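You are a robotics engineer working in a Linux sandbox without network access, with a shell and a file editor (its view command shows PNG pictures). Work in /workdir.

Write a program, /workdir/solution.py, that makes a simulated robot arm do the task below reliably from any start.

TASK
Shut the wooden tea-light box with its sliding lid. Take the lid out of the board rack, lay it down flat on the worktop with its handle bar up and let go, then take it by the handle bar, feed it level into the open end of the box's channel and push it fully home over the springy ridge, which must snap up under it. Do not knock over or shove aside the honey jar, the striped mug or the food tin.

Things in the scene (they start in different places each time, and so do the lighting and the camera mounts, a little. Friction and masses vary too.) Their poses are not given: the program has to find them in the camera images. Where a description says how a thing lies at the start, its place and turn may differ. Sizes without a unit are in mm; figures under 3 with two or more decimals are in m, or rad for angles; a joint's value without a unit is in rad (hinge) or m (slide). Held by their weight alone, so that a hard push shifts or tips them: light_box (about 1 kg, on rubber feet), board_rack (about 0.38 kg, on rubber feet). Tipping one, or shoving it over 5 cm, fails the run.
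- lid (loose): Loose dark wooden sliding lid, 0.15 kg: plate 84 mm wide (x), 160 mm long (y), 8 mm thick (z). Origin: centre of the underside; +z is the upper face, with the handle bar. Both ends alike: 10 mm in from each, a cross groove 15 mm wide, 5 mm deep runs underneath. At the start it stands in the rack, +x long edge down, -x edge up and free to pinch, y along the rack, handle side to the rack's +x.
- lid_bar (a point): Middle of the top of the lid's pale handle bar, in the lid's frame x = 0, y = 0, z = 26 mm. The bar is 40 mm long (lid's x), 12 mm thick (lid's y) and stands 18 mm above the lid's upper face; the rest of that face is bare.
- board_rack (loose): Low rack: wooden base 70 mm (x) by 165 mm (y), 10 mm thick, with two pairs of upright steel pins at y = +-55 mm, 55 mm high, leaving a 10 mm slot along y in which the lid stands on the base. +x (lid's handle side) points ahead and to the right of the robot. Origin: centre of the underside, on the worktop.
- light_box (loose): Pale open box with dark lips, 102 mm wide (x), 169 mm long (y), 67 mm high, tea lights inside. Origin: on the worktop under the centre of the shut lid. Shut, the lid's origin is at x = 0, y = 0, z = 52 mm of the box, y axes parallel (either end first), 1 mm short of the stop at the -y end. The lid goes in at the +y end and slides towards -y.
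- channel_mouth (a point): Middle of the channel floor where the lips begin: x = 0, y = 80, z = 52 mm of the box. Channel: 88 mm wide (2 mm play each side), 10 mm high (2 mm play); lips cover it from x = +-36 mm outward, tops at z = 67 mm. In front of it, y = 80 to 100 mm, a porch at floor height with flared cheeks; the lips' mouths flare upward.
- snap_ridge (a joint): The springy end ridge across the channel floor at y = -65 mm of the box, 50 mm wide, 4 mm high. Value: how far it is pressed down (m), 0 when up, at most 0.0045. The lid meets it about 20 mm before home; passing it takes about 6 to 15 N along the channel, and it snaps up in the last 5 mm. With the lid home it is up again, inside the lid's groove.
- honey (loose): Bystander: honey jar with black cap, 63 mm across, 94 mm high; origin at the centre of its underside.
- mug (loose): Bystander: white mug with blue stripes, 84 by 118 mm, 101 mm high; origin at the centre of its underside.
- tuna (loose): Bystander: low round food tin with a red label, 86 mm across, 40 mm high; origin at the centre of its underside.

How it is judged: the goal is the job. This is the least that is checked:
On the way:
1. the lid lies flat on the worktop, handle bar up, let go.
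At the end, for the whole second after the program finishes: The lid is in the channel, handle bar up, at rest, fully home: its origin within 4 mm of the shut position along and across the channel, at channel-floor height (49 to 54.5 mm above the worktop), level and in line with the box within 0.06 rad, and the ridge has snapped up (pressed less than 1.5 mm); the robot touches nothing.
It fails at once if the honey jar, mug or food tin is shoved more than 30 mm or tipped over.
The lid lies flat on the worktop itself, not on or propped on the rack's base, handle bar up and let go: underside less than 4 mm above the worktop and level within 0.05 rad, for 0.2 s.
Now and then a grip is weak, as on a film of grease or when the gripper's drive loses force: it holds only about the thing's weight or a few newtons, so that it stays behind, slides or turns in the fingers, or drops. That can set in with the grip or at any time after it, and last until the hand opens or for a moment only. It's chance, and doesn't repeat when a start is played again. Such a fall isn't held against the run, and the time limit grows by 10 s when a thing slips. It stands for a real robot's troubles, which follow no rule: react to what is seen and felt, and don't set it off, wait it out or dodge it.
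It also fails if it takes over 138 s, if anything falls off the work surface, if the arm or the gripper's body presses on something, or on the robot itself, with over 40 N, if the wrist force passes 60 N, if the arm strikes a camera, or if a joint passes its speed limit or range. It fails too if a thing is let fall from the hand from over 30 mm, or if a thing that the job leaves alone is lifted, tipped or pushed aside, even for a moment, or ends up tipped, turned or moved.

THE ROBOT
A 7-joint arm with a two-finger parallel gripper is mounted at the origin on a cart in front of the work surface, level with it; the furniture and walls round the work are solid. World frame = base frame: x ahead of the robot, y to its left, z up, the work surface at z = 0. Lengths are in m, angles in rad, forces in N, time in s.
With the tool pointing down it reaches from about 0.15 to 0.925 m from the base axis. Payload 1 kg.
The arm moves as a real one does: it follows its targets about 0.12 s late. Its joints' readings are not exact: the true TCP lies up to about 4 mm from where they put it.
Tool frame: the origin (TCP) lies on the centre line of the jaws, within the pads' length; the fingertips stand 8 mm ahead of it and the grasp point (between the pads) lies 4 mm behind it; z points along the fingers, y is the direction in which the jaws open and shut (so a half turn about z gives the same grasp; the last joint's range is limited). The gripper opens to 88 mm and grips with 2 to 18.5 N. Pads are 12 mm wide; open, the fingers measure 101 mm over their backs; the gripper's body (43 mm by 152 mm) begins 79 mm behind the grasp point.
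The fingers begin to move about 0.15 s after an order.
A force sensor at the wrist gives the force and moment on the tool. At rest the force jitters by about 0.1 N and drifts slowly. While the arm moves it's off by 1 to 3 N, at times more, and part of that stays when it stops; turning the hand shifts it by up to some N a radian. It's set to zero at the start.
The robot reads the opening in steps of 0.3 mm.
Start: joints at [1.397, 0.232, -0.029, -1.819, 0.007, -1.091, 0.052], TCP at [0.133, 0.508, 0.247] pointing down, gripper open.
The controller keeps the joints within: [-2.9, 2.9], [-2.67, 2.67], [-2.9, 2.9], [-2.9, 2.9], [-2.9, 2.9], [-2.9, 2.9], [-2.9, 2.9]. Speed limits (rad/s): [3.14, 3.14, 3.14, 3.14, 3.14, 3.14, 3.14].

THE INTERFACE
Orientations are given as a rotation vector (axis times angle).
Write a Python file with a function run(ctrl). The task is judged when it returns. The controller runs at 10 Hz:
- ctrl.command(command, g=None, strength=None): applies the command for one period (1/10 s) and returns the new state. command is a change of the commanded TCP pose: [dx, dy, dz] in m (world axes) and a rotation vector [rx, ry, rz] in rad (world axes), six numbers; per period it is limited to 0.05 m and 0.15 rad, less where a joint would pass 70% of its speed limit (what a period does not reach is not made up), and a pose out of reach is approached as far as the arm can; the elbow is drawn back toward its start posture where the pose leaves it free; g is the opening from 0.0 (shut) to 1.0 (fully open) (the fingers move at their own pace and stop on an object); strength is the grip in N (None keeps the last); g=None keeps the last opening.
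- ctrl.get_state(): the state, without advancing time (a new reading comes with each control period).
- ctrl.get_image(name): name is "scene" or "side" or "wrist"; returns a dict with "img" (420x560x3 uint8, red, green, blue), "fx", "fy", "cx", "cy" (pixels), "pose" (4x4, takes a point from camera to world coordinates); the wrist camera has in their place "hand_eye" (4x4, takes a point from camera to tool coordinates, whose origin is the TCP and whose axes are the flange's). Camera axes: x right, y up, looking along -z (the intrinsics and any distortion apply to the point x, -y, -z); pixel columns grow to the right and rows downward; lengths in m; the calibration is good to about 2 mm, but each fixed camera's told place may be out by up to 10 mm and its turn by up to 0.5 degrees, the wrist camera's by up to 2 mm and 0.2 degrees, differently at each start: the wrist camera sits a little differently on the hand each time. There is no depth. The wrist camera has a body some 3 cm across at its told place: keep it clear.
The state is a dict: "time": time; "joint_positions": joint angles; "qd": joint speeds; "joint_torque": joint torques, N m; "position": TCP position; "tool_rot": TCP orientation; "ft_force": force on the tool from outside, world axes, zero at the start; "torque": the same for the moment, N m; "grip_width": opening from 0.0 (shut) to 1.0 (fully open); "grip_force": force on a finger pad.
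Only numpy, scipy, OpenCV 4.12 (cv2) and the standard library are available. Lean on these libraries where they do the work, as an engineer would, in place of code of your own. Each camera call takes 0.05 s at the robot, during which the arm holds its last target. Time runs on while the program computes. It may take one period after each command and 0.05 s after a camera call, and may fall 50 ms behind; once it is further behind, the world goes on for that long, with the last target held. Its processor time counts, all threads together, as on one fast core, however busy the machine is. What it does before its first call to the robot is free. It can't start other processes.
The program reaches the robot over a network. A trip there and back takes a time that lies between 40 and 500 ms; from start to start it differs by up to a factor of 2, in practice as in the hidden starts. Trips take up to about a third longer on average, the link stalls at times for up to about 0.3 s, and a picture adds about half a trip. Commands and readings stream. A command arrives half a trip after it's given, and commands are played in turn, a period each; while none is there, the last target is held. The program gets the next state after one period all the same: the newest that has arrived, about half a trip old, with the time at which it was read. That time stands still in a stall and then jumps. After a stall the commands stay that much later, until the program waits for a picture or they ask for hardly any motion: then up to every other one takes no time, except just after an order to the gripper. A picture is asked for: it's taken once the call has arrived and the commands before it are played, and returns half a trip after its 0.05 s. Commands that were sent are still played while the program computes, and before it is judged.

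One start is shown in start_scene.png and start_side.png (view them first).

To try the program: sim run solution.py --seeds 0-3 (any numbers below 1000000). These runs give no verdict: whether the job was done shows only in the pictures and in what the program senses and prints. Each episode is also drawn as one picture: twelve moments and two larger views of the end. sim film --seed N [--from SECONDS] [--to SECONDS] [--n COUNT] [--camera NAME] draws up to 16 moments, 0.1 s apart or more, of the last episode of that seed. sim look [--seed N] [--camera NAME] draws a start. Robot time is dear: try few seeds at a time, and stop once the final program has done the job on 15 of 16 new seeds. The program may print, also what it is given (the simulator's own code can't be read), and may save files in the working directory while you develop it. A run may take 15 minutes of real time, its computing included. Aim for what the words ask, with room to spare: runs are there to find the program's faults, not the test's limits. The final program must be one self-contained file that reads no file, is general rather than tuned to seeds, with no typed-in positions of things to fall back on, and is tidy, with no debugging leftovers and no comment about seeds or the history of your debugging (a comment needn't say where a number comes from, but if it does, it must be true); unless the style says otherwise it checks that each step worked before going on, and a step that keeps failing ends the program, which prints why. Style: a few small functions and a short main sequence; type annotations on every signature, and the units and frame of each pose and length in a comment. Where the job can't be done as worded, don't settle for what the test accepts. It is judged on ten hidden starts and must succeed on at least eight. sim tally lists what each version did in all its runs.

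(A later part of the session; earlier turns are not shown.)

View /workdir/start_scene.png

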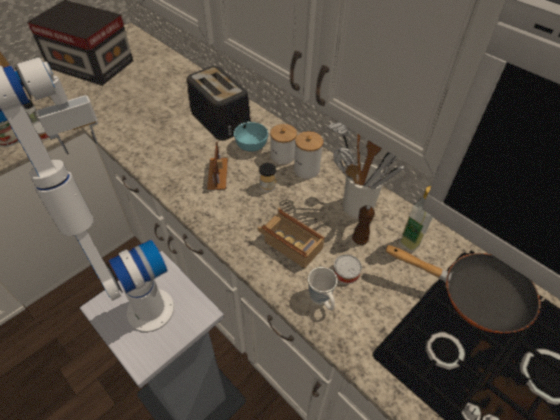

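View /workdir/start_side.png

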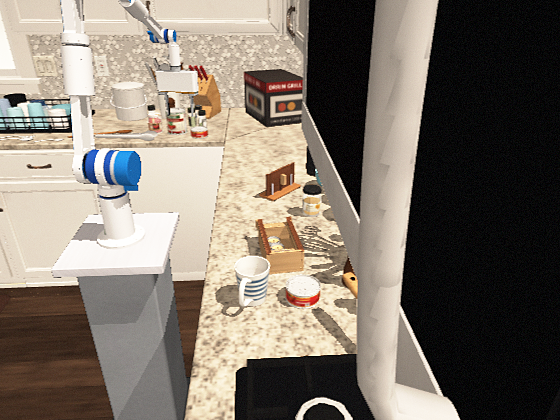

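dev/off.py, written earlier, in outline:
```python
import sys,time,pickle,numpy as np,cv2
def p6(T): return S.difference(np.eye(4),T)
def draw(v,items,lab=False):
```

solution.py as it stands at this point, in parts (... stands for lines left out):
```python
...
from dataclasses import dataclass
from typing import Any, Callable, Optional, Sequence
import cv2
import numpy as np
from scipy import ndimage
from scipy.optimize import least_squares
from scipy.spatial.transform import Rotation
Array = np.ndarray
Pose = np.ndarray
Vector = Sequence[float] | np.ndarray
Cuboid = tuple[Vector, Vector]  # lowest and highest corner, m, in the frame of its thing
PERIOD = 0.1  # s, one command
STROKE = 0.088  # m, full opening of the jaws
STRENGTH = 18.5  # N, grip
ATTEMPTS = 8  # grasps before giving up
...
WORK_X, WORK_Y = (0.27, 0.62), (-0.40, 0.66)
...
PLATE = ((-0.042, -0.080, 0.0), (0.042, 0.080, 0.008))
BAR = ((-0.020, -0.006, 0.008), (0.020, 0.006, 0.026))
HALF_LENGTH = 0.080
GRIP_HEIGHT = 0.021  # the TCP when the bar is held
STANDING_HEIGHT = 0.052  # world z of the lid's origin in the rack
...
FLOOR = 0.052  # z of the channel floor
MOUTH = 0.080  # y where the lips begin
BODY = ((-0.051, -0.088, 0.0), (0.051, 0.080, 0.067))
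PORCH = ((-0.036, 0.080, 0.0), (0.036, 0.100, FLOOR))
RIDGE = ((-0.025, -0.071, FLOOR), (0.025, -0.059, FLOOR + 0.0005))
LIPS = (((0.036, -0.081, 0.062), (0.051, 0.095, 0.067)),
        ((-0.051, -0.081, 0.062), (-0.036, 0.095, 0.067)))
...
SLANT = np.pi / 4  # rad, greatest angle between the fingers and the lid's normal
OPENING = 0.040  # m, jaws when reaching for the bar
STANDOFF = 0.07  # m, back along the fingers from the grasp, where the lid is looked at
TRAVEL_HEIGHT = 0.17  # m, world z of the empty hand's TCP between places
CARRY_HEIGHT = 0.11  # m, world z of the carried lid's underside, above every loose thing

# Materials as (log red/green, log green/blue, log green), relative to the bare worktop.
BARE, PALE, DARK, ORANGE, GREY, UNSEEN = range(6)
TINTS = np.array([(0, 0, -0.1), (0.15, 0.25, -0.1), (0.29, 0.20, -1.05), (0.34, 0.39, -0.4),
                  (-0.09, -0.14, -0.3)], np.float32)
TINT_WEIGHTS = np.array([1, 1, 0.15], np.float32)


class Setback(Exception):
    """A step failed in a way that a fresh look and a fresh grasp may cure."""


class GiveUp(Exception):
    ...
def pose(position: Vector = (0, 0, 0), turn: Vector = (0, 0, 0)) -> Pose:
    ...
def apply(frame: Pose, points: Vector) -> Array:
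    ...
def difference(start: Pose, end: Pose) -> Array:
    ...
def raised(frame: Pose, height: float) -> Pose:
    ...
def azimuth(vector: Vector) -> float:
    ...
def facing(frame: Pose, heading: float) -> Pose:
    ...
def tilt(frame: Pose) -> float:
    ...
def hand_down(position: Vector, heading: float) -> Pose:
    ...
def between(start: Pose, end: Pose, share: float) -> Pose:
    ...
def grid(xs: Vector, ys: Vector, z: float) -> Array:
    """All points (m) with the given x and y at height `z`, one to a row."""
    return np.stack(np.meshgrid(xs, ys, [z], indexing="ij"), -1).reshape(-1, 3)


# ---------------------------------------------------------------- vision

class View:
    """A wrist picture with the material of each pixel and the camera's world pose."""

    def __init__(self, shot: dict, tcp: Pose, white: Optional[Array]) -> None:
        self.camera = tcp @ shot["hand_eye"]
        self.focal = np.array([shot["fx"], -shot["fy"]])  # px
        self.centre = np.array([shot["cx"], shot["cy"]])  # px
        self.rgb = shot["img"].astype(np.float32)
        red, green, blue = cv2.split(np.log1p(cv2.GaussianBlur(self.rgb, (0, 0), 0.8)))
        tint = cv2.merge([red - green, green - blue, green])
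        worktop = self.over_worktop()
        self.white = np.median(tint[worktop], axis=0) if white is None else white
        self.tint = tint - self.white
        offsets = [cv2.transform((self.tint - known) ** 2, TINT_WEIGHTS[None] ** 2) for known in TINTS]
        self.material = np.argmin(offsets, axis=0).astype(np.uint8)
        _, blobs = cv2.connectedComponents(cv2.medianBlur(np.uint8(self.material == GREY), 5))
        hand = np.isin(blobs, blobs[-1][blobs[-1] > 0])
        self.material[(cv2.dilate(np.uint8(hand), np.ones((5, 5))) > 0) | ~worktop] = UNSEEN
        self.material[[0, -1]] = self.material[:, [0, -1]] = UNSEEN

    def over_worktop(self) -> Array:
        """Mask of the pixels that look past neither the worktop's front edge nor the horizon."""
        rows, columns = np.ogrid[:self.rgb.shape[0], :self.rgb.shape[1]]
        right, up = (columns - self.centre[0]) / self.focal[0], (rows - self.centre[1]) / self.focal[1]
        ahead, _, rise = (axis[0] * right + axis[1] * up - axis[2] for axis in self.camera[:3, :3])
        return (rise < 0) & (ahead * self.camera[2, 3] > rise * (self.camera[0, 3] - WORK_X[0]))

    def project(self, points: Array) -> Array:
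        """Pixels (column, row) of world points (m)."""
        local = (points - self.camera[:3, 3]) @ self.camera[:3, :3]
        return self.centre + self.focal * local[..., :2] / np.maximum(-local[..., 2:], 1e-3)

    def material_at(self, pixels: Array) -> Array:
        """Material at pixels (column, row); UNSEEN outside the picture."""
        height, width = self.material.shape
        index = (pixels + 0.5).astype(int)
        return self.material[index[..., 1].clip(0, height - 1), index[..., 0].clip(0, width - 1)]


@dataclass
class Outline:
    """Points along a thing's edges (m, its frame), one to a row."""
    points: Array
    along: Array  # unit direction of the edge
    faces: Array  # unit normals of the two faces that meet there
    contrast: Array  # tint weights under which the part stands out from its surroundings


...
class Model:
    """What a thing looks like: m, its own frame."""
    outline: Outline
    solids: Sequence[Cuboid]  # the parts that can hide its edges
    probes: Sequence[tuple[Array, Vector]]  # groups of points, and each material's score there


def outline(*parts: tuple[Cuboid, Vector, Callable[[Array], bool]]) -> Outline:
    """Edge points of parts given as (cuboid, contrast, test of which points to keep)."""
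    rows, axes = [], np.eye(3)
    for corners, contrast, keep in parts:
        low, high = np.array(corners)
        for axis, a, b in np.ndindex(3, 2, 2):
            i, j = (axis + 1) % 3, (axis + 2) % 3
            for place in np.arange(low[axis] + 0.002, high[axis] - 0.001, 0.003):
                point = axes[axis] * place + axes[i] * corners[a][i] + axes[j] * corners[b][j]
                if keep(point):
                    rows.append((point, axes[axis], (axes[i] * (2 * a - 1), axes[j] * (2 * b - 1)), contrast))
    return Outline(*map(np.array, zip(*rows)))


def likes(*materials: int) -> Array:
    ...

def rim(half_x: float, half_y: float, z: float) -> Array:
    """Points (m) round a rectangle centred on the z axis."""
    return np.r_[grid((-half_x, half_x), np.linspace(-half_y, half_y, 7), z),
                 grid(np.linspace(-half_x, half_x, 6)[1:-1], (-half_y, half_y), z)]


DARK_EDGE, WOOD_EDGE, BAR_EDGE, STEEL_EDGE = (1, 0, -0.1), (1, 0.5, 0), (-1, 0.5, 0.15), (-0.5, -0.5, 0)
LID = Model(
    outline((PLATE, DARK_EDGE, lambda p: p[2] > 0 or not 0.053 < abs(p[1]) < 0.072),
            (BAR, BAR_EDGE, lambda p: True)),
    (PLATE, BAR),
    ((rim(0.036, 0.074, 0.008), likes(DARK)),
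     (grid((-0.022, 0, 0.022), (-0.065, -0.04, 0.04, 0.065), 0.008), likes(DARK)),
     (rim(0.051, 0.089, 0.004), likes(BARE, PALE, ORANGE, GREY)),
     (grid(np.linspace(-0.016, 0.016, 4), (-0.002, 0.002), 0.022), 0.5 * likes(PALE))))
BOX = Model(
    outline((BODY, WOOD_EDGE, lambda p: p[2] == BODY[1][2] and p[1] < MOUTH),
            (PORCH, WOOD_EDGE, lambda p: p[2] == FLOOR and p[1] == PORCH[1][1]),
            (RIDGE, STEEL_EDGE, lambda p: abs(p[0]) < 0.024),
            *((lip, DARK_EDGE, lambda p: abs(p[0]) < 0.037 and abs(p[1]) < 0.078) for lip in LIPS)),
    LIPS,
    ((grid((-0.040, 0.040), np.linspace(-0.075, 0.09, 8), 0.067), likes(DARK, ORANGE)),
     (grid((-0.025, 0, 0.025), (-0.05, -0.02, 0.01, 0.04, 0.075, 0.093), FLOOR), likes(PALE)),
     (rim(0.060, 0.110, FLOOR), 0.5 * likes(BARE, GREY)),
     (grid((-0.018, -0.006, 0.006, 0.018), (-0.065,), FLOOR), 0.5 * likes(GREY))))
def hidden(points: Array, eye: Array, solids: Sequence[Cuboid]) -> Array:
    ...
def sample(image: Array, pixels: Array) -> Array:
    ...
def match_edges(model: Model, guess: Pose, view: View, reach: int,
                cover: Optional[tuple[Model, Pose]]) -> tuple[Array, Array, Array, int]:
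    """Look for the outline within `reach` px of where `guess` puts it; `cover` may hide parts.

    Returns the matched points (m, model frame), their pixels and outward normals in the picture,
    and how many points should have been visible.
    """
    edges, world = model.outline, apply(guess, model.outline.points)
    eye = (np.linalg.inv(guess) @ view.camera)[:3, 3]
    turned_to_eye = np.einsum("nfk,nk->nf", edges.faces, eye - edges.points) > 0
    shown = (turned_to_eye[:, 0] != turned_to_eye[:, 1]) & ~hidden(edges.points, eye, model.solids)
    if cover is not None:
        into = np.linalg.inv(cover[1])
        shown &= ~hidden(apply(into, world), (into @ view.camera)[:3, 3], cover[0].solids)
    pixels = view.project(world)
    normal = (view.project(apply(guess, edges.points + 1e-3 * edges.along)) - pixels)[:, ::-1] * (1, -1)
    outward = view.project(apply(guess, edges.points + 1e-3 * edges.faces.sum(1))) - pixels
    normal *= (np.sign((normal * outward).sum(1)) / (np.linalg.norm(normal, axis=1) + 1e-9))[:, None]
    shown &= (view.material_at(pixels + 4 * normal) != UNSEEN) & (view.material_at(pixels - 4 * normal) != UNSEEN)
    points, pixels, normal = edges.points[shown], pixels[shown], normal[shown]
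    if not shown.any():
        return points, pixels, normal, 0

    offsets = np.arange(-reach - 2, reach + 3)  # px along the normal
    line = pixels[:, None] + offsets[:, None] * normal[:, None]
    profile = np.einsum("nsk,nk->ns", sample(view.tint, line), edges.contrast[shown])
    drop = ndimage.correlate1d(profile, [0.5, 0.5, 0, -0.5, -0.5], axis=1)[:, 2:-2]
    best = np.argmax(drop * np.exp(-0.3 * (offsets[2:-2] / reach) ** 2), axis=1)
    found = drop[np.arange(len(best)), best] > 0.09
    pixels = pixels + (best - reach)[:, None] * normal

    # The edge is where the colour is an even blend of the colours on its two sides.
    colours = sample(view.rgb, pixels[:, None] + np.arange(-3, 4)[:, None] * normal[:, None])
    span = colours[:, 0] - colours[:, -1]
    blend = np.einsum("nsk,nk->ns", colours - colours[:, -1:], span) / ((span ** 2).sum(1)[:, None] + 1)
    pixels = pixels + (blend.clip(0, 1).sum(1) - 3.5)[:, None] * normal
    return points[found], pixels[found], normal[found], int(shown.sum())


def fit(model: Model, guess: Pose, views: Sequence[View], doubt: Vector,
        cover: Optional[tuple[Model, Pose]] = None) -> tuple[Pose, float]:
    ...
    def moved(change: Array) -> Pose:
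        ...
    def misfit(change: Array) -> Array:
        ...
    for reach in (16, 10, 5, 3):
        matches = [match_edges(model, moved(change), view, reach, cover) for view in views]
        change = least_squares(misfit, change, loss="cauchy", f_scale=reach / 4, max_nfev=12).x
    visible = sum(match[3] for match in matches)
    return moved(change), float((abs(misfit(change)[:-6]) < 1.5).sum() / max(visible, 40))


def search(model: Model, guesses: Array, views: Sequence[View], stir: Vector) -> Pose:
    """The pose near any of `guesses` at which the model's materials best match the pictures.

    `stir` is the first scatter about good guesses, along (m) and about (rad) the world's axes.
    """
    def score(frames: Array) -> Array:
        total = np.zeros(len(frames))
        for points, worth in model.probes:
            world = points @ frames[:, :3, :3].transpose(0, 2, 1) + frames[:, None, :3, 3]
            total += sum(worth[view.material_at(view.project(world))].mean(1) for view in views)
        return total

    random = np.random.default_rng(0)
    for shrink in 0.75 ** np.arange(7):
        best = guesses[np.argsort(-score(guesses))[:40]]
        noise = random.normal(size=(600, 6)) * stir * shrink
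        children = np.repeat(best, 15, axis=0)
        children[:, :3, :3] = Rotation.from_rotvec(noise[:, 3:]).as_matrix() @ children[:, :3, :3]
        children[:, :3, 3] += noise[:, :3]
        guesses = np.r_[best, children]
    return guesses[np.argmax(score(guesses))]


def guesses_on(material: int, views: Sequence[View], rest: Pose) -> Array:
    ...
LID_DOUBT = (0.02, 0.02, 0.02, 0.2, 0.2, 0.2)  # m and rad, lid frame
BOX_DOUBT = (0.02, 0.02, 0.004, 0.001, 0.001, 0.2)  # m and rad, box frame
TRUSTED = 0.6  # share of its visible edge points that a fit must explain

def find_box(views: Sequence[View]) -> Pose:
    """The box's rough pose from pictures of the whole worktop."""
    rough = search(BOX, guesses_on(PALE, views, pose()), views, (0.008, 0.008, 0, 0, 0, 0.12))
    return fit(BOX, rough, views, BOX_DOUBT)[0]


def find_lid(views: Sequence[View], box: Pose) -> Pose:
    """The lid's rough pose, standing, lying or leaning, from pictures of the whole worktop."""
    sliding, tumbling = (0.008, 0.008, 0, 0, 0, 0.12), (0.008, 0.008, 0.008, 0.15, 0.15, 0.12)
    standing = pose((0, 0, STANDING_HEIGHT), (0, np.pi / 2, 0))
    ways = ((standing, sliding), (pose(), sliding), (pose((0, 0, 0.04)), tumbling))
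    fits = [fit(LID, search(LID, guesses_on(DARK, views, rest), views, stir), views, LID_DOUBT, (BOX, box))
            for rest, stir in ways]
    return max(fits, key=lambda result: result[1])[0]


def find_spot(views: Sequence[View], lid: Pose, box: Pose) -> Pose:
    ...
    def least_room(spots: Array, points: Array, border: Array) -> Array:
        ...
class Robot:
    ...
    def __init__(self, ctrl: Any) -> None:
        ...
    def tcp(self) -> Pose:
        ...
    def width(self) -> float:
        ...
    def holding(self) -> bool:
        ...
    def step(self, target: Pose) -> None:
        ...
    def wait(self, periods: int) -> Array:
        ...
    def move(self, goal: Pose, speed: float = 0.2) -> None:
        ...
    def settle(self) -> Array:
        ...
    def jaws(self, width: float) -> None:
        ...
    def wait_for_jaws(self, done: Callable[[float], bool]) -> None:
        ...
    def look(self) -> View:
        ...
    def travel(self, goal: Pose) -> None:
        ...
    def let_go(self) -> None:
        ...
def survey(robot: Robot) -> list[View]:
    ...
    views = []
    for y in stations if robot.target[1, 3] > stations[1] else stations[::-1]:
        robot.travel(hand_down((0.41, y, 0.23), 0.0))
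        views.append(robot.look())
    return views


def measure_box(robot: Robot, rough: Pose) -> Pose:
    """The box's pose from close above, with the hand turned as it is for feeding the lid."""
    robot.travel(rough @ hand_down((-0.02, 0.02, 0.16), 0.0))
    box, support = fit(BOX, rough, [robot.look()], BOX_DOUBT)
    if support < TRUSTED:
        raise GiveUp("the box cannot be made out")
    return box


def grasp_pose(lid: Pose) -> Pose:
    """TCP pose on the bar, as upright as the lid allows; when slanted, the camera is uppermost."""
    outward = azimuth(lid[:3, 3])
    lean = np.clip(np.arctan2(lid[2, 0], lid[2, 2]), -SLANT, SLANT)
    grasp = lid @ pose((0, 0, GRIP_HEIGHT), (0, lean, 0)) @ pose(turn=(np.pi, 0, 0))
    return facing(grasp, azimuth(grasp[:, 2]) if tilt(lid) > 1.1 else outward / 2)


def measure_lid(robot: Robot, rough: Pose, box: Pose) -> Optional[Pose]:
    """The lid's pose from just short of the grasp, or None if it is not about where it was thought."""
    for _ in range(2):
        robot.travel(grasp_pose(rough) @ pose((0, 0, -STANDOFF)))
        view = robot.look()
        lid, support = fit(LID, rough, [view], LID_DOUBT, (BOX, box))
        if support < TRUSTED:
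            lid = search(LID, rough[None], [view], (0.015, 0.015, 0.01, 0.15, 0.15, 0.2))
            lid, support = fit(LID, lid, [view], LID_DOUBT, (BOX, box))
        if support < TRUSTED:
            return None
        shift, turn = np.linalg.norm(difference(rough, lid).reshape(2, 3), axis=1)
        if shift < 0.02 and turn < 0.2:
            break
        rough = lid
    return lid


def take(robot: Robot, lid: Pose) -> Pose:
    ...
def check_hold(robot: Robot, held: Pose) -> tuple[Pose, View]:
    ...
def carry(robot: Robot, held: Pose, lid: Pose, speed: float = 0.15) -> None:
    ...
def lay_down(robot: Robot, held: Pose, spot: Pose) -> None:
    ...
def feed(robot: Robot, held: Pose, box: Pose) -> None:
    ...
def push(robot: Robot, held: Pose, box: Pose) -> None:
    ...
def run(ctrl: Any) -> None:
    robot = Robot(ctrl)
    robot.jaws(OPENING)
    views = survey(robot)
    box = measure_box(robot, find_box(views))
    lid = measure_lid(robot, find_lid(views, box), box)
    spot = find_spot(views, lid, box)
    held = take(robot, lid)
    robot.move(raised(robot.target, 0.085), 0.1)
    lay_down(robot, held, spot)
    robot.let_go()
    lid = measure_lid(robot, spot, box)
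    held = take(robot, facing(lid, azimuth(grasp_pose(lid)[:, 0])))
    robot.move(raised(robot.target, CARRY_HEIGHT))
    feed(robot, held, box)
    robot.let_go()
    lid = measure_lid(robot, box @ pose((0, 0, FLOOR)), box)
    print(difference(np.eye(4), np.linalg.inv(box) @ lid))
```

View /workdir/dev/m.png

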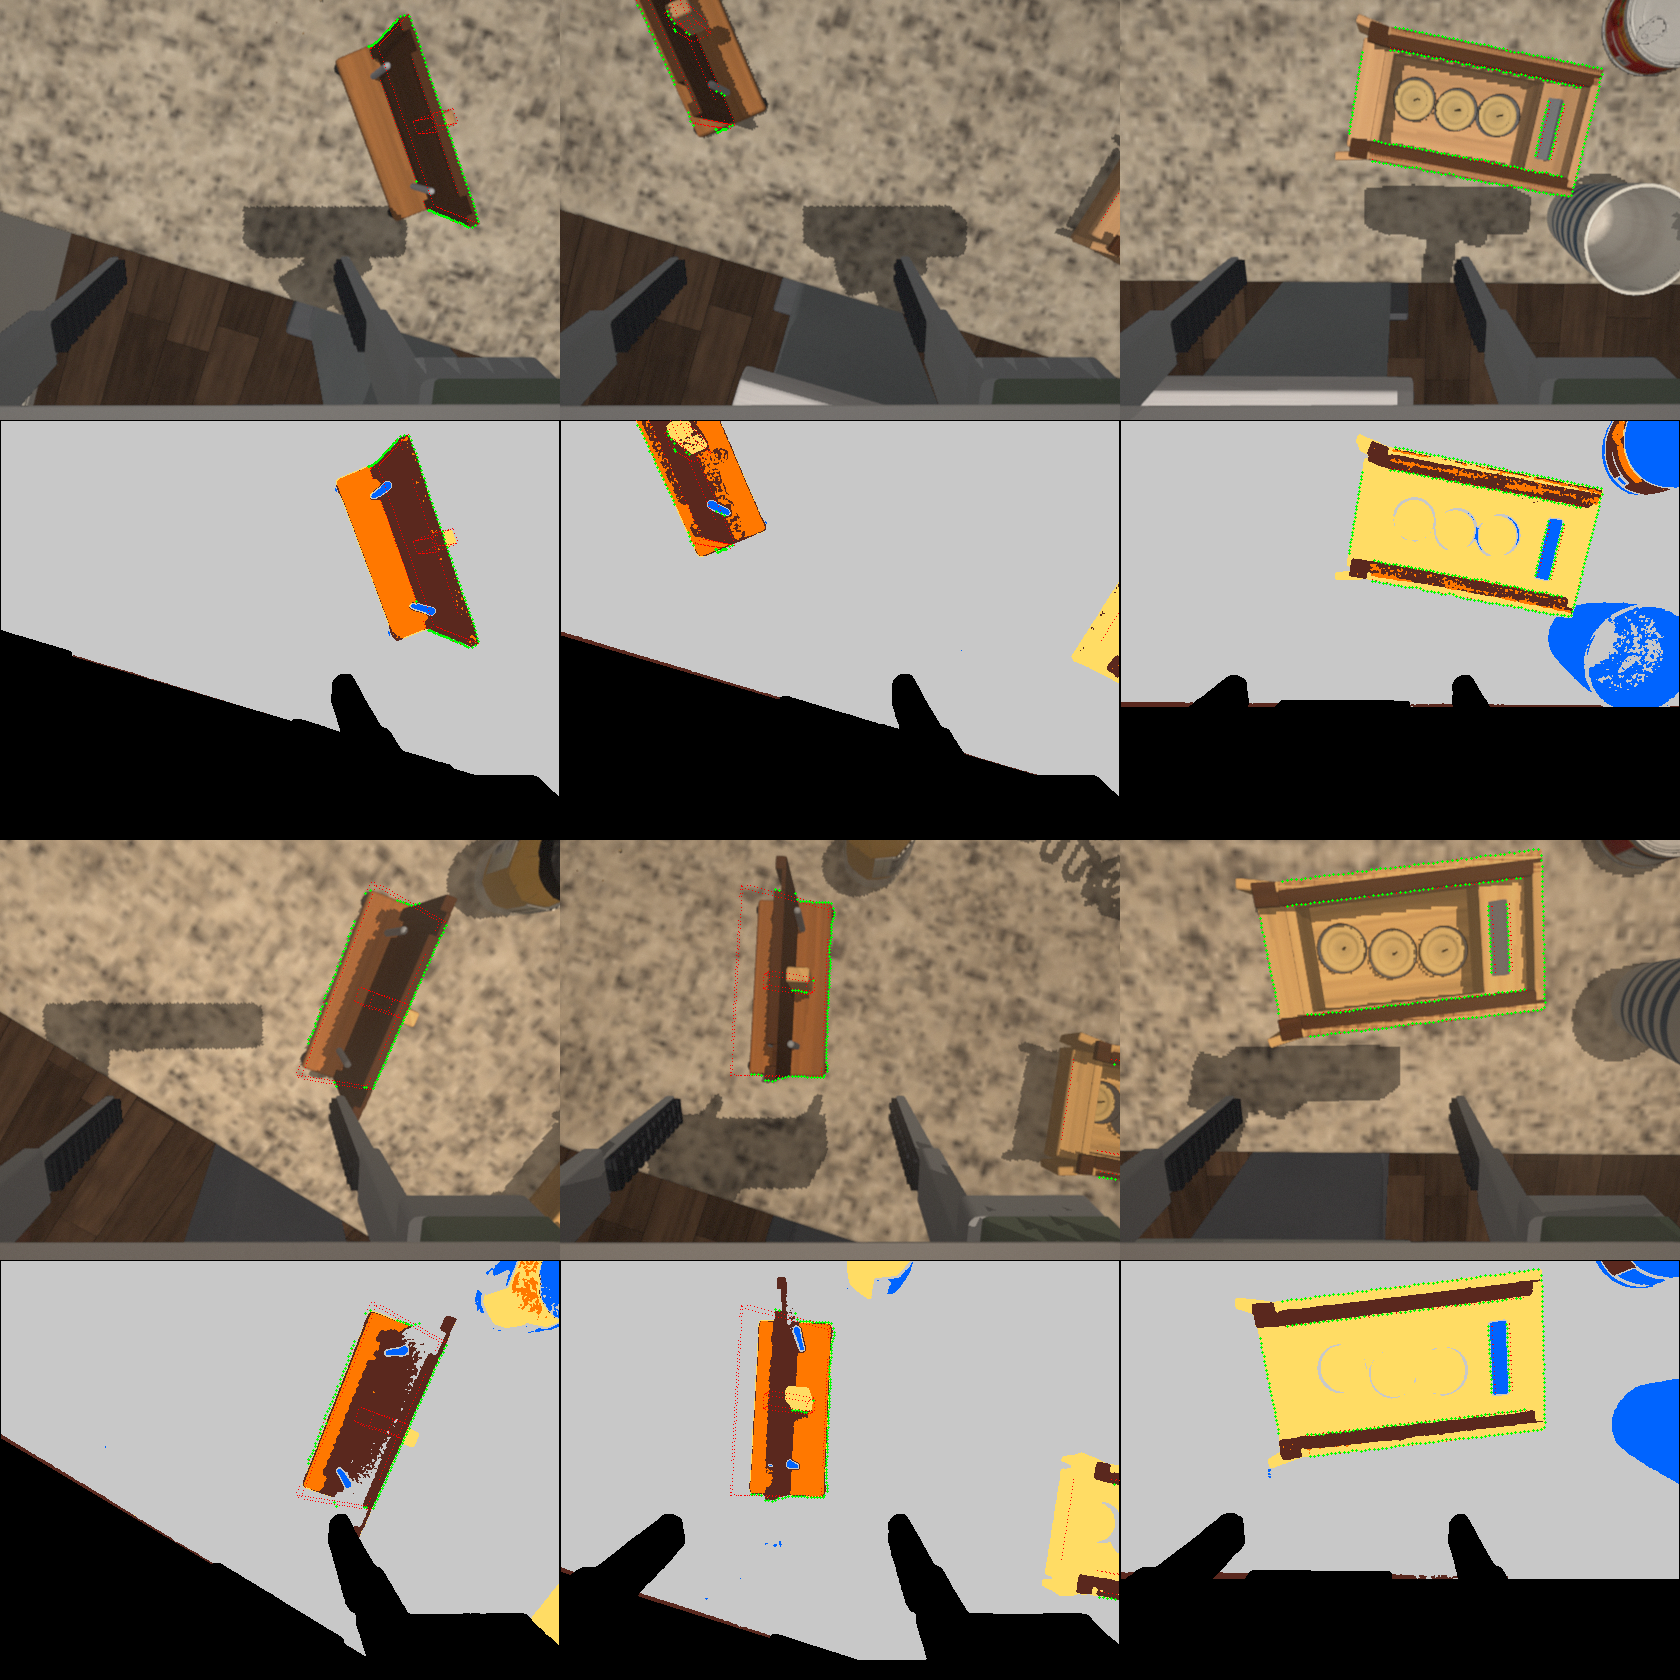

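```bash
cd /workdir; python3 - <<'E'
s=open('solution.py').read()
def rep(a,b):
    global s
    assert s.count(a)==1,a
    s=s.replace(a,b)
rep('''TINTS = np.array([(0, 0, -0.1), (0.15, 0.25, -0.1), (0.29, 0.20, -1.05), (0.34, 0.39, -0.4),
                  (-0.09, -0.14, -0.3)], np.float32)
''','''TINTS = ((BARE, (0, 0, 0)), (BARE, (0, 0, -0.6)), (PALE, (0.15, 0.25, 0)), (PALE, (0.13, 0.22, -0.5)),
         (DARK, (0.27, 0.18, -1.1)), (DARK, (0.16, 0.08, -1.1)), (DARK, (0.34, 0.27, -0.9)),
         (ORANGE, (0.34, 0.40, -0.35)), (GREY, (-0.09, -0.14, -0.3)))
''')
rep('''(self.tint - known) ** 2, TINT_WEIGHTS[None] ** 2) for known in TINTS]
        self.material = np.argmin(offsets, axis=0).astype(np.uint8)''','''(self.tint - np.float32(known)) ** 2, TINT_WEIGHTS[None] ** 2) for _, known in TINTS]
        self.material = np.uint8([material for material, _ in TINTS])[np.argmin(offsets, axis=0)]''')
rep('''    contrast: Array  # tint weights under which the part stands out from its surroundings
''','''    contrast: Array  # tint weights under which the part stands out from its surroundings
    inside: Array  # for each material, whether the part may look like it
''')
rep('tuple[Cuboid, Vector, Callable','tuple[Cuboid, tuple[Vector, Vector], Callable')
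rep('(cuboid, contrast, test','(cuboid, (contrast, material scores), test')
rep('for corners, contrast, keep in parts','for corners, (contrast, scores), keep in parts')
rep('''                    rows.append((point, axes[axis], (axes[i] * (2 * a - 1), axes[j] * (2 * b - 1)), contrast))''','''                    faces = (axes[i] * (2 * a - 1), axes[j] * (2 * b - 1))
                    rows.append((point, axes[axis], faces, contrast, scores > 0))''')
rep('''DARK_EDGE, WOOD_EDGE, BAR_EDGE, STEEL_EDGE = (1, 0, -0.1), (1, 0.5, 0), (-1, 0.5, 0.15), (-0.5, -0.5, 0)
''','''DARK_EDGE = ((0.8, -0.1, -0.25), likes(DARK))
WOOD_EDGE = ((1, 0.5, 0), likes(PALE, DARK, ORANGE))
BAR_EDGE = ((-0.7, 0.5, 0.2), likes(PALE))
STEEL_EDGE = ((-0.5, -0.5, 0), likes(GREY, BARE))
''')
rep('''    best = np.argmax(drop *''','''    drop *= np.take_along_axis(edges.inside[shown], view.material_at(line[:, :-4]), axis=1)
    best = np.argmax(drop *''')
rep('''def find_lid(views: Sequence[View], box: Pose) -> Pose:''','''def find_lid(views: Sequence[View], box: Pose) -> Pose:''')
rep('''    return max(fits, key=lambda result: result[1])[0]''','''    frames, supports = map(np.array, zip(*fits))
    return frames[np.argmax(supports + 0.2 * likeness(LID, frames, views))]''')
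rep('''    def score(frames: Array) -> Array:
        total = np.zeros(len(frames))
        for points, worth in model.probes:
            world = points @ frames[:, :3, :3].transpose(0, 2, 1) + frames[:, None, :3, 3]
            total += sum(worth[view.material_at(view.project(world))].mean(1) for view in views)
        return total

''','')
rep('''def search(model''','''def likeness(model: Model, frames: Array, views: Sequence[View]) -> Array:
    """For each of a stack of poses, how well the pictures show the model's materials there."""
    total = np.zeros(len(frames))
    for points, scores in model.probes:
        world = points @ frames[:, :3, :3].transpose(0, 2, 1) + frames[:, None, :3, 3]
        total += sum(scores[view.material_at(view.project(world))].mean(1) for view in views)
    return total


def search(model''')
s=s.replace('score(guesses)','likeness(model, guesses, views)')
open('solution.py','w').write(s)
E
python3 dev/off.py
```

View /workdir/dev/m.png

```text
view 0.021080619999999994
[ 0.4388 -0.2046 -0.0001  0.0001  0.0001 -0.1859] 0.07755542999999987
[ 0.464   0.2906  0.0504  0.6878  1.4576 -0.685 ] 0.23063344000000008
[ 0.46    0.02    0.      0.      0.     -1.0565] 0.017180340000000127
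[ 0.4388 -0.2046 -0.0001  0.0001  0.0001 -0.1859] 0.0 [ 0.4629  0.2933  0.0483  0.6878  1.4579 -0.6796] 1.0 0.02
[ 0.4388 -0.2046 -0.0001  0.0001  0.0001 -0.1859] 0.0 [ 0.464   0.2906  0.0504  0.6878  1.4576 -0.685 ] 0.0 0.01
[ 0.4388 -0.2046 -0.0001  0.0001  0.0001 -0.1859] 0.0 [ 0.464   0.2906  0.0504  0.6878  1.4576 -0.685 ] 0.0 0.01
[ 0.4388 -0.2046 -0.0001  0.0001  0.0001 -0.1859] 0.0 [ 0.4629  0.2902  0.0486  0.6873  1.4583 -0.6765] 0.95 0.02
[ 0.4388 -0.2046 -0.0001  0.0001  0.0001 -0.1859] 0.0 [ 0.464   0.2908  0.0508  0.6879  1.4576 -0.6847] 0.92 0.02
[ 0.4388 -0.2046 -0.0001  0.0001  0.0001 -0.1859] 0.0 [ 0.463   0.2747  0.0919  0.8462  1.4116 -0.5745] 0.74 0.02
[ 0.4388 -0.2046 -0.0001  0.0002  0.0002 -0.1859] 0.86 [ 0.464   0.2906  0.0504  0.6878  1.4576 -0.685 ] 0.0 0.02
[ 0.4388 -0.2046 -0.0001  0.0001  0.0001 -0.1859] 0.0 [ 0.4656  0.2897  0.0499  0.7813  1.4058 -0.6422] 0.68 0.02
[ 0.4388 -0.2046 -0.0001  0.0001  0.0001 -0.1859] 0.05 [ 0.4693  0.2896  0.0479  0.6965  1.466  -0.6692] 1.0 0.03
view 0.02325157
[ 0.4665 -0.1492 -0.0003  0.0002 -0.      0.1152] 0.07859890999999997
[ 0.4773  0.2026  0.0518  1.0249  1.3248 -1.0159] 0.23362176000000012
[ 0.42    0.32    0.      0.      0.     -0.9489] 0.01563523999999994
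[ 0.4665 -0.1492 -0.0003  0.0002 -0.      0.1152] 0.0 [ 0.4761  0.2018  0.0508  1.0211  1.3226 -1.0113] 0.65 0.02
[ 0.4665 -0.1492 -0.0003  0.0002 -0.      0.1152] 0.0 [ 0.4742  0.2045  0.0404  1.0178  1.2913 -1.0192] 0.96 0.01
[ 0.4634 -0.1495  0.0002  0.0002 -0.      0.1247] 0.3 [ 0.4785  0.2021  0.0893  0.9726  1.2725 -1.0185] 0.53 0.03
[ 0.4642 -0.1475 -0.0012  0.0001 -0.      0.1158] 1.0 [ 0.4802  0.2027  0.0547  1.0062  1.3025 -1.0231] 0.89 0.03
[ 0.4665 -0.1492 -0.0003  0.0004 -0.      0.1149] 0.83 [ 0.4773  0.2026  0.0518  1.0249  1.3248 -1.0159] 0.0 0.02
[ 0.4668 -0.1469 -0.0001  0.     -0.0001  0.1148] 0.85 [ 0.4773  0.2026  0.0518  1.0249  1.3248 -1.0159] 0.0 0.02
[ 0.466  -0.1495 -0.0001  0.     -0.0003  0.1141] 0.98 [ 0.4773  0.2026  0.0518  1.0249  1.3248 -1.0159] 0.0 0.02
```

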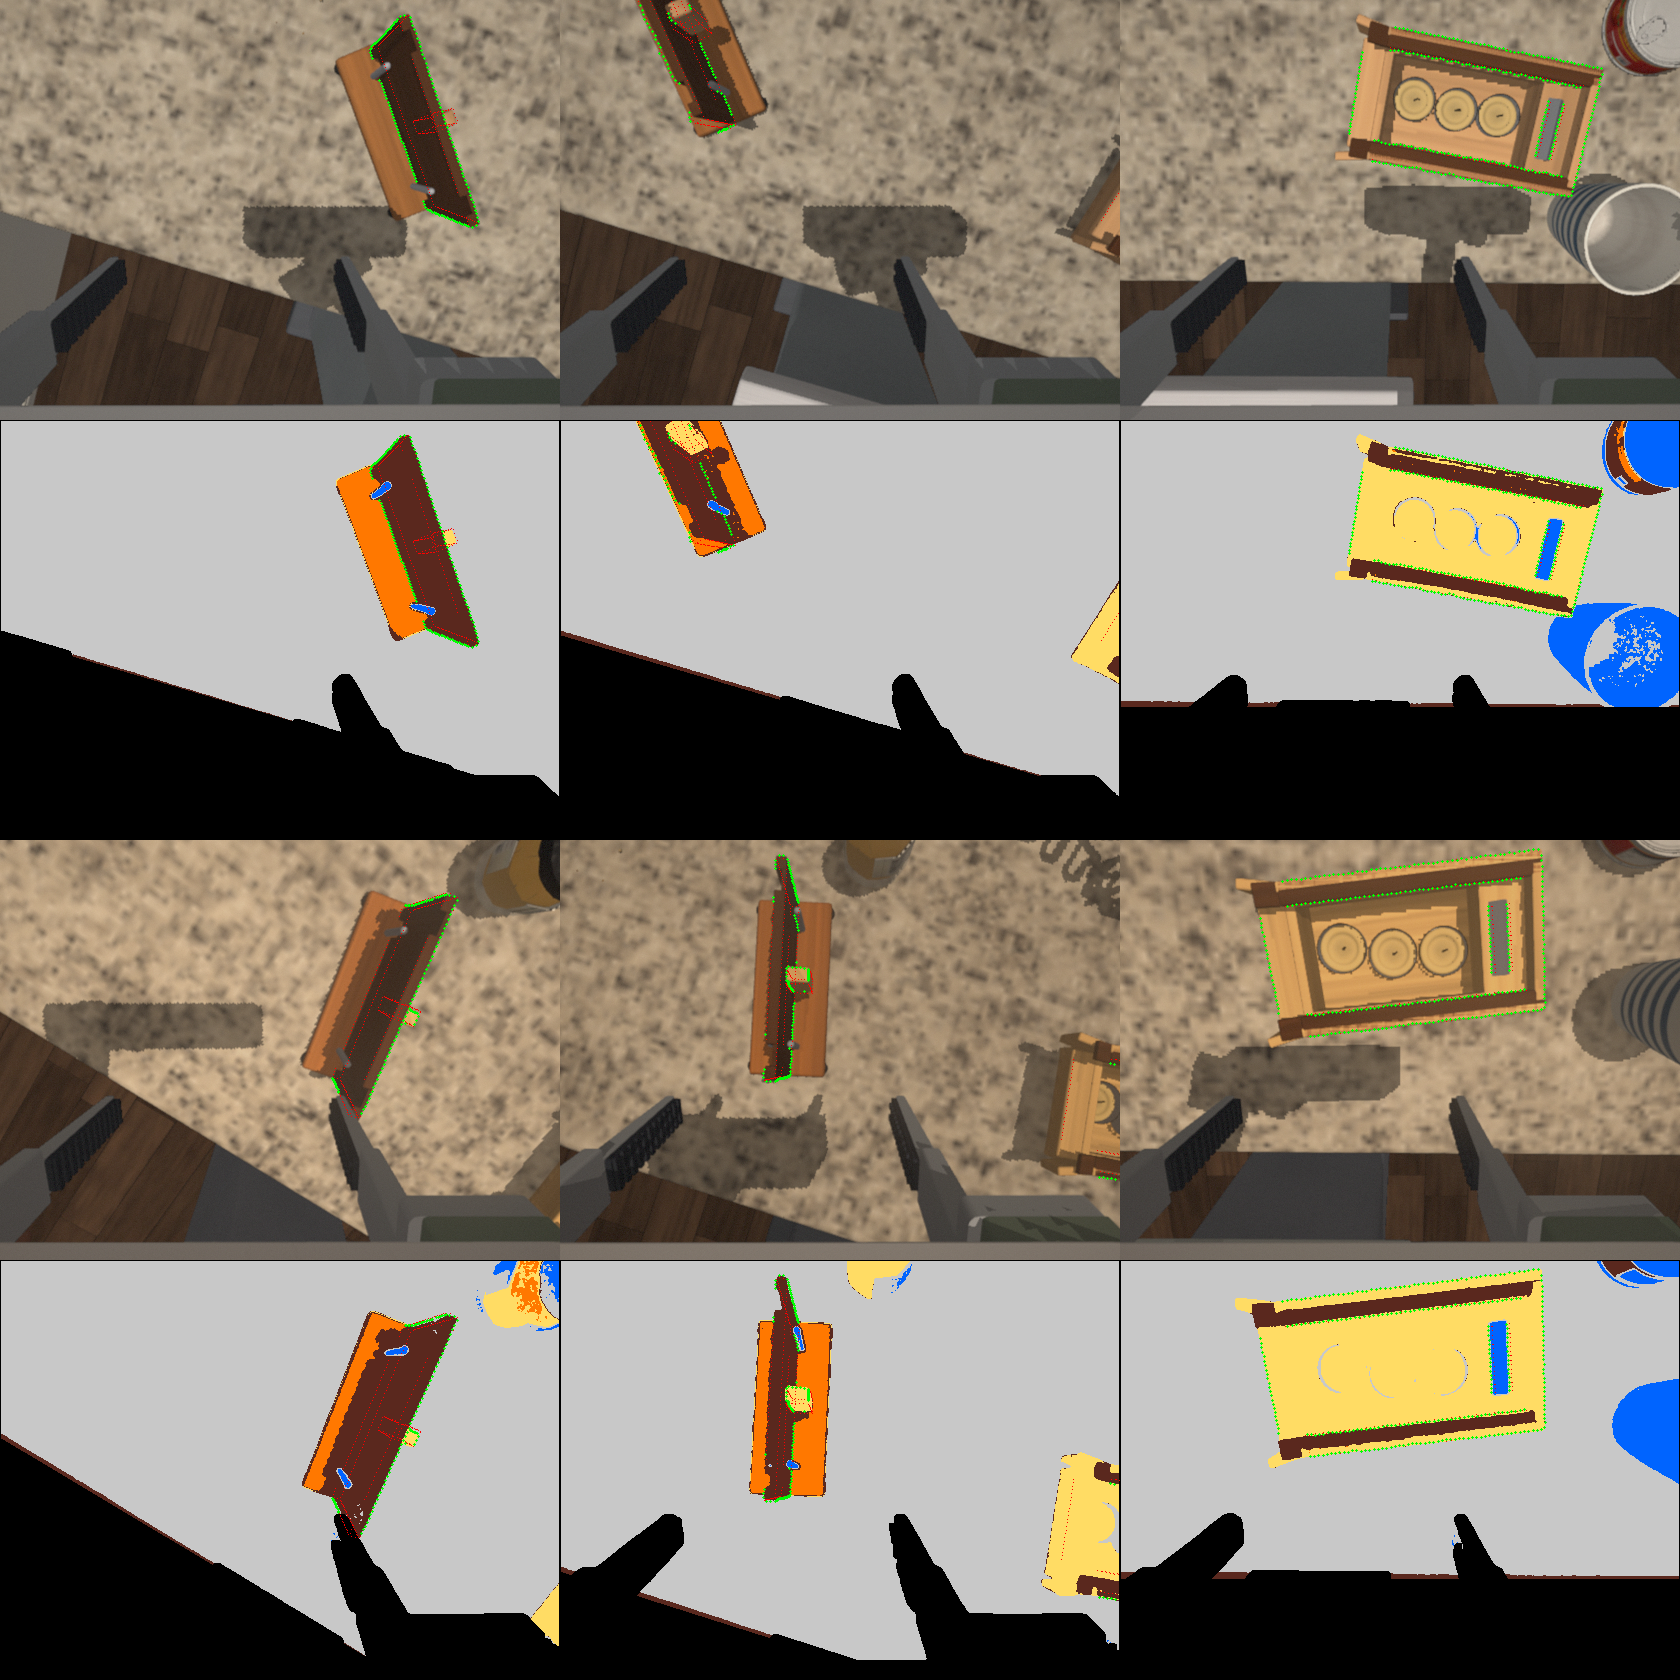

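```bash
cd /workdir; mkdir -p dev/logs; cat > dev/mk.py <<'E'
import sys
src=open('/workdir/solution.py').read()
extra=open(sys.argv[1]).read() if len(sys.argv)>1 else ''
open('/workdir/dev/w.py','w').write(src+'\n'+extra+'''
import pickle as _p, time as _t, traceback as _tb
_run=run
def run(ctrl):
    np.set_printoptions(precision=4,suppress=True,linewidth=200)
    G=globals();L=dict(steps=[],shots=[],fits=[],calls=[]);rob=[]
    st,lk,ft=Robot.step,Robot.look,fit
    def step(s,t):
        st(s,t);L['steps'].append((t,s.state))
    class V(View):
        def __init__(s,shot,tcp,white):
            super().__init__(shot,tcp,white);s.i=len(L['shots']);L['shots'].append((shot,tcp,s.white,ctrl.get_state()['time']))
    def f(m,g,vs,d,cover=None):
        r=ft(m,g,vs,d,cover);L['fits'].append(('LID' if m is LID else 'BOX',g,[v.i for v in vs],d,cover and cover[1],r));return r
    Robot.step=step;G['View']=V;G['fit']=f
    def wrap(n):
        o=G[n]
        def w(*a,**k):
            L['calls'].append((n,len(L['steps']),ctrl.get_state()['time'],[x for x in a if isinstance(x,np.ndarray)]))
            try: return o(*a,**k)
            except Exception as e: L['calls'].append(('!'+repr(e),len(L['steps']),ctrl.get_state()['time'],[]));raise
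        G[n]=w
    for n in 'survey measure_box measure_lid take lay_down feed push check_hold'.split():
        if n in G: wrap(n)
    try: _run(ctrl)
    except Exception: print(_tb.format_exc())
    name='%08d'%(_t.time_ns()//1000%10**8)
    _p.dump(L,open('/workdir/dev/logs/%s.pkl'%name,'wb'));print('log',name,' '.join('%s@%.0f'%(c[0],c[2]) for c in L['calls']))
''')
E
cat > dev/show.py <<'E'
import sys,glob,os;sys.path.insert(0,'/workdir/dev')
from off import *
def load(n): return pickle.load(open(max(glob.glob('dev/logs/*'),key=os.path.getmtime) if n=='last' else f'dev/logs/{n}.pkl','rb'))
def views(L): return [S.View(*s[:3]) for s in L['shots']]
def fits(L,pic=True):
    V=views(L);it=[{} for v in V]
    for n,g,vs,d,cov,(T,q) in L['fits']:
        print(n,vs,p6(T),'d(mm,mrad)',np.round(p6(np.linalg.inv(g)@T)*1e3,1),round(q,2))
        for i in vs: it[i][n]=(getattr(S,n),T,None if cov is None else (S.BOX if n=='LID' else S.LID,cov))
    if pic: sheet([draw(v,list(i.values())) for v,i in zip(V,it)])
def trace(L,name,k=0,every=2):
    C=L['calls'];i=[j for j,c in enumerate(C) if c[0]==name][k];a=C[i][1];b=next((c[1] for c in C[i+1:] if c[0] in('measure_lid','survey','measure_box')),len(L['steps']))
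    held,fr=C[i][3][:2];I=np.linalg.inv(fr)
    for t,s in L['steps'][a:b:every]:
        T=S.pose(s['position'],s['tool_rot'])
        print('%.1f'%s['time'],np.round((I@t@held)[:3,3]*1e3,1),np.round(p6(I@T@held)*1e3,1),'F',np.round(s['ft_force']@fr[:3,:3],1),'M',np.round(s['torque']@fr[:3,:3],2),'w %.1f g %.1f'%(s['grip_width']*88,s['grip_force']))
if __name__=='__main__':
    L=load(sys.argv[1])
    if len(sys.argv)==2: fits(L)
    else: trace(L,sys.argv[2],*map(int,sys.argv[3:]))
E
python3 dev/mk.py; sim run dev/w.py --seeds 0; python3 dev/show.py last
```

View /workdir/dev/m.png

```text
seed 0: ran (77.26 s, 0.79 s of it while the program computed)
  peaks (forces smoothed over 0.04 s; joint_speed as a share of its limit): {'wrist_N': 12.59, 'joint_speed': 0.49}
  printed:
    [-0.0022 -0.001   0.0529 -0.0056 -0.0041  0.0007]
    log 00515125 survey@0 measure_box@13 measure_lid@17 take@24 lay_down@29 check_hold@32 measure_lid@40 take@45 feed@50 check_hold@53 push@58 measure_lid@73
seed 0 drawn, picture: /workdir/pics/film_4_0.png
1 run
BOX [0, 1, 2] [ 0.4384 -0.2037  0.0001  0.0002  0.0001 -0.1816] d(mm,mrad) [ 1.4 -3.3  0.1  0.2  0.2 -6.6] 0.88
BOX [3] [ 0.4392 -0.2039  0.0009  0.0001  0.0006 -0.1808] d(mm,mrad) [ 0.8 -0.1  0.8 -0.2  0.4  0.8] 0.82
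LID [0, 1, 2] [ 0.4667  0.294   0.0496  0.6933  1.4609 -0.6866] d(mm,mrad) [ 2.4  2.6 -0.4 -7.9  4.   2.7] 0.59
LID [0, 1, 2] [ 0.4628  0.2972 -0.0148  0.0089  0.0136 -0.8807] d(mm,mrad) [ -9.5  -6.1 -14.8   2.2  15.6   0.8] 0.41
LID [0, 1, 2] [ 0.4669  0.2882  0.0379 -0.7008  0.3257  2.1729] d(mm,mrad) [-5.3  5.2  7.6 92.3 56.7 13.3] 0.33
LID [4] [ 0.468   0.2942  0.0525  0.6827  1.4732 -0.6859] d(mm,mrad) [-2.9  1.1  0.7 -8.6  6.3 -9.8] 0.87
LID [5] [ 0.4613  0.0201  0.0414 -0.0071  0.0028 -1.5519] d(mm,mrad) [ 0.4  1.1  0.7 -6.3 -4.3  4.5] 0.94
LID [6] [ 0.4619  0.0196  0.0003  0.0017  0.0042 -1.5636] d(mm,mrad) [ 0.4  1.9  0.3 -1.6  3.8 -7.1] 0.96
LID [7] [ 0.4726 -0.018   0.065   0.1006 -0.0073 -0.1798] d(mm,mrad) [-0.7 -1.7 -0.5  0.8  2.9  0.8] 0.97
BOX [7] [ 0.4374 -0.2036  0.0007  0.      0.0006 -0.1808] d(mm,mrad) [-1.8 -0.  -0.1 -0.  -0.   0. ] 0.47
LID [8] [ 0.4369 -0.2045  0.0538 -0.0059 -0.003  -0.1801] d(mm,mrad) [-2.2 -1.   0.9 -5.6 -4.1  0.7] 0.91
```

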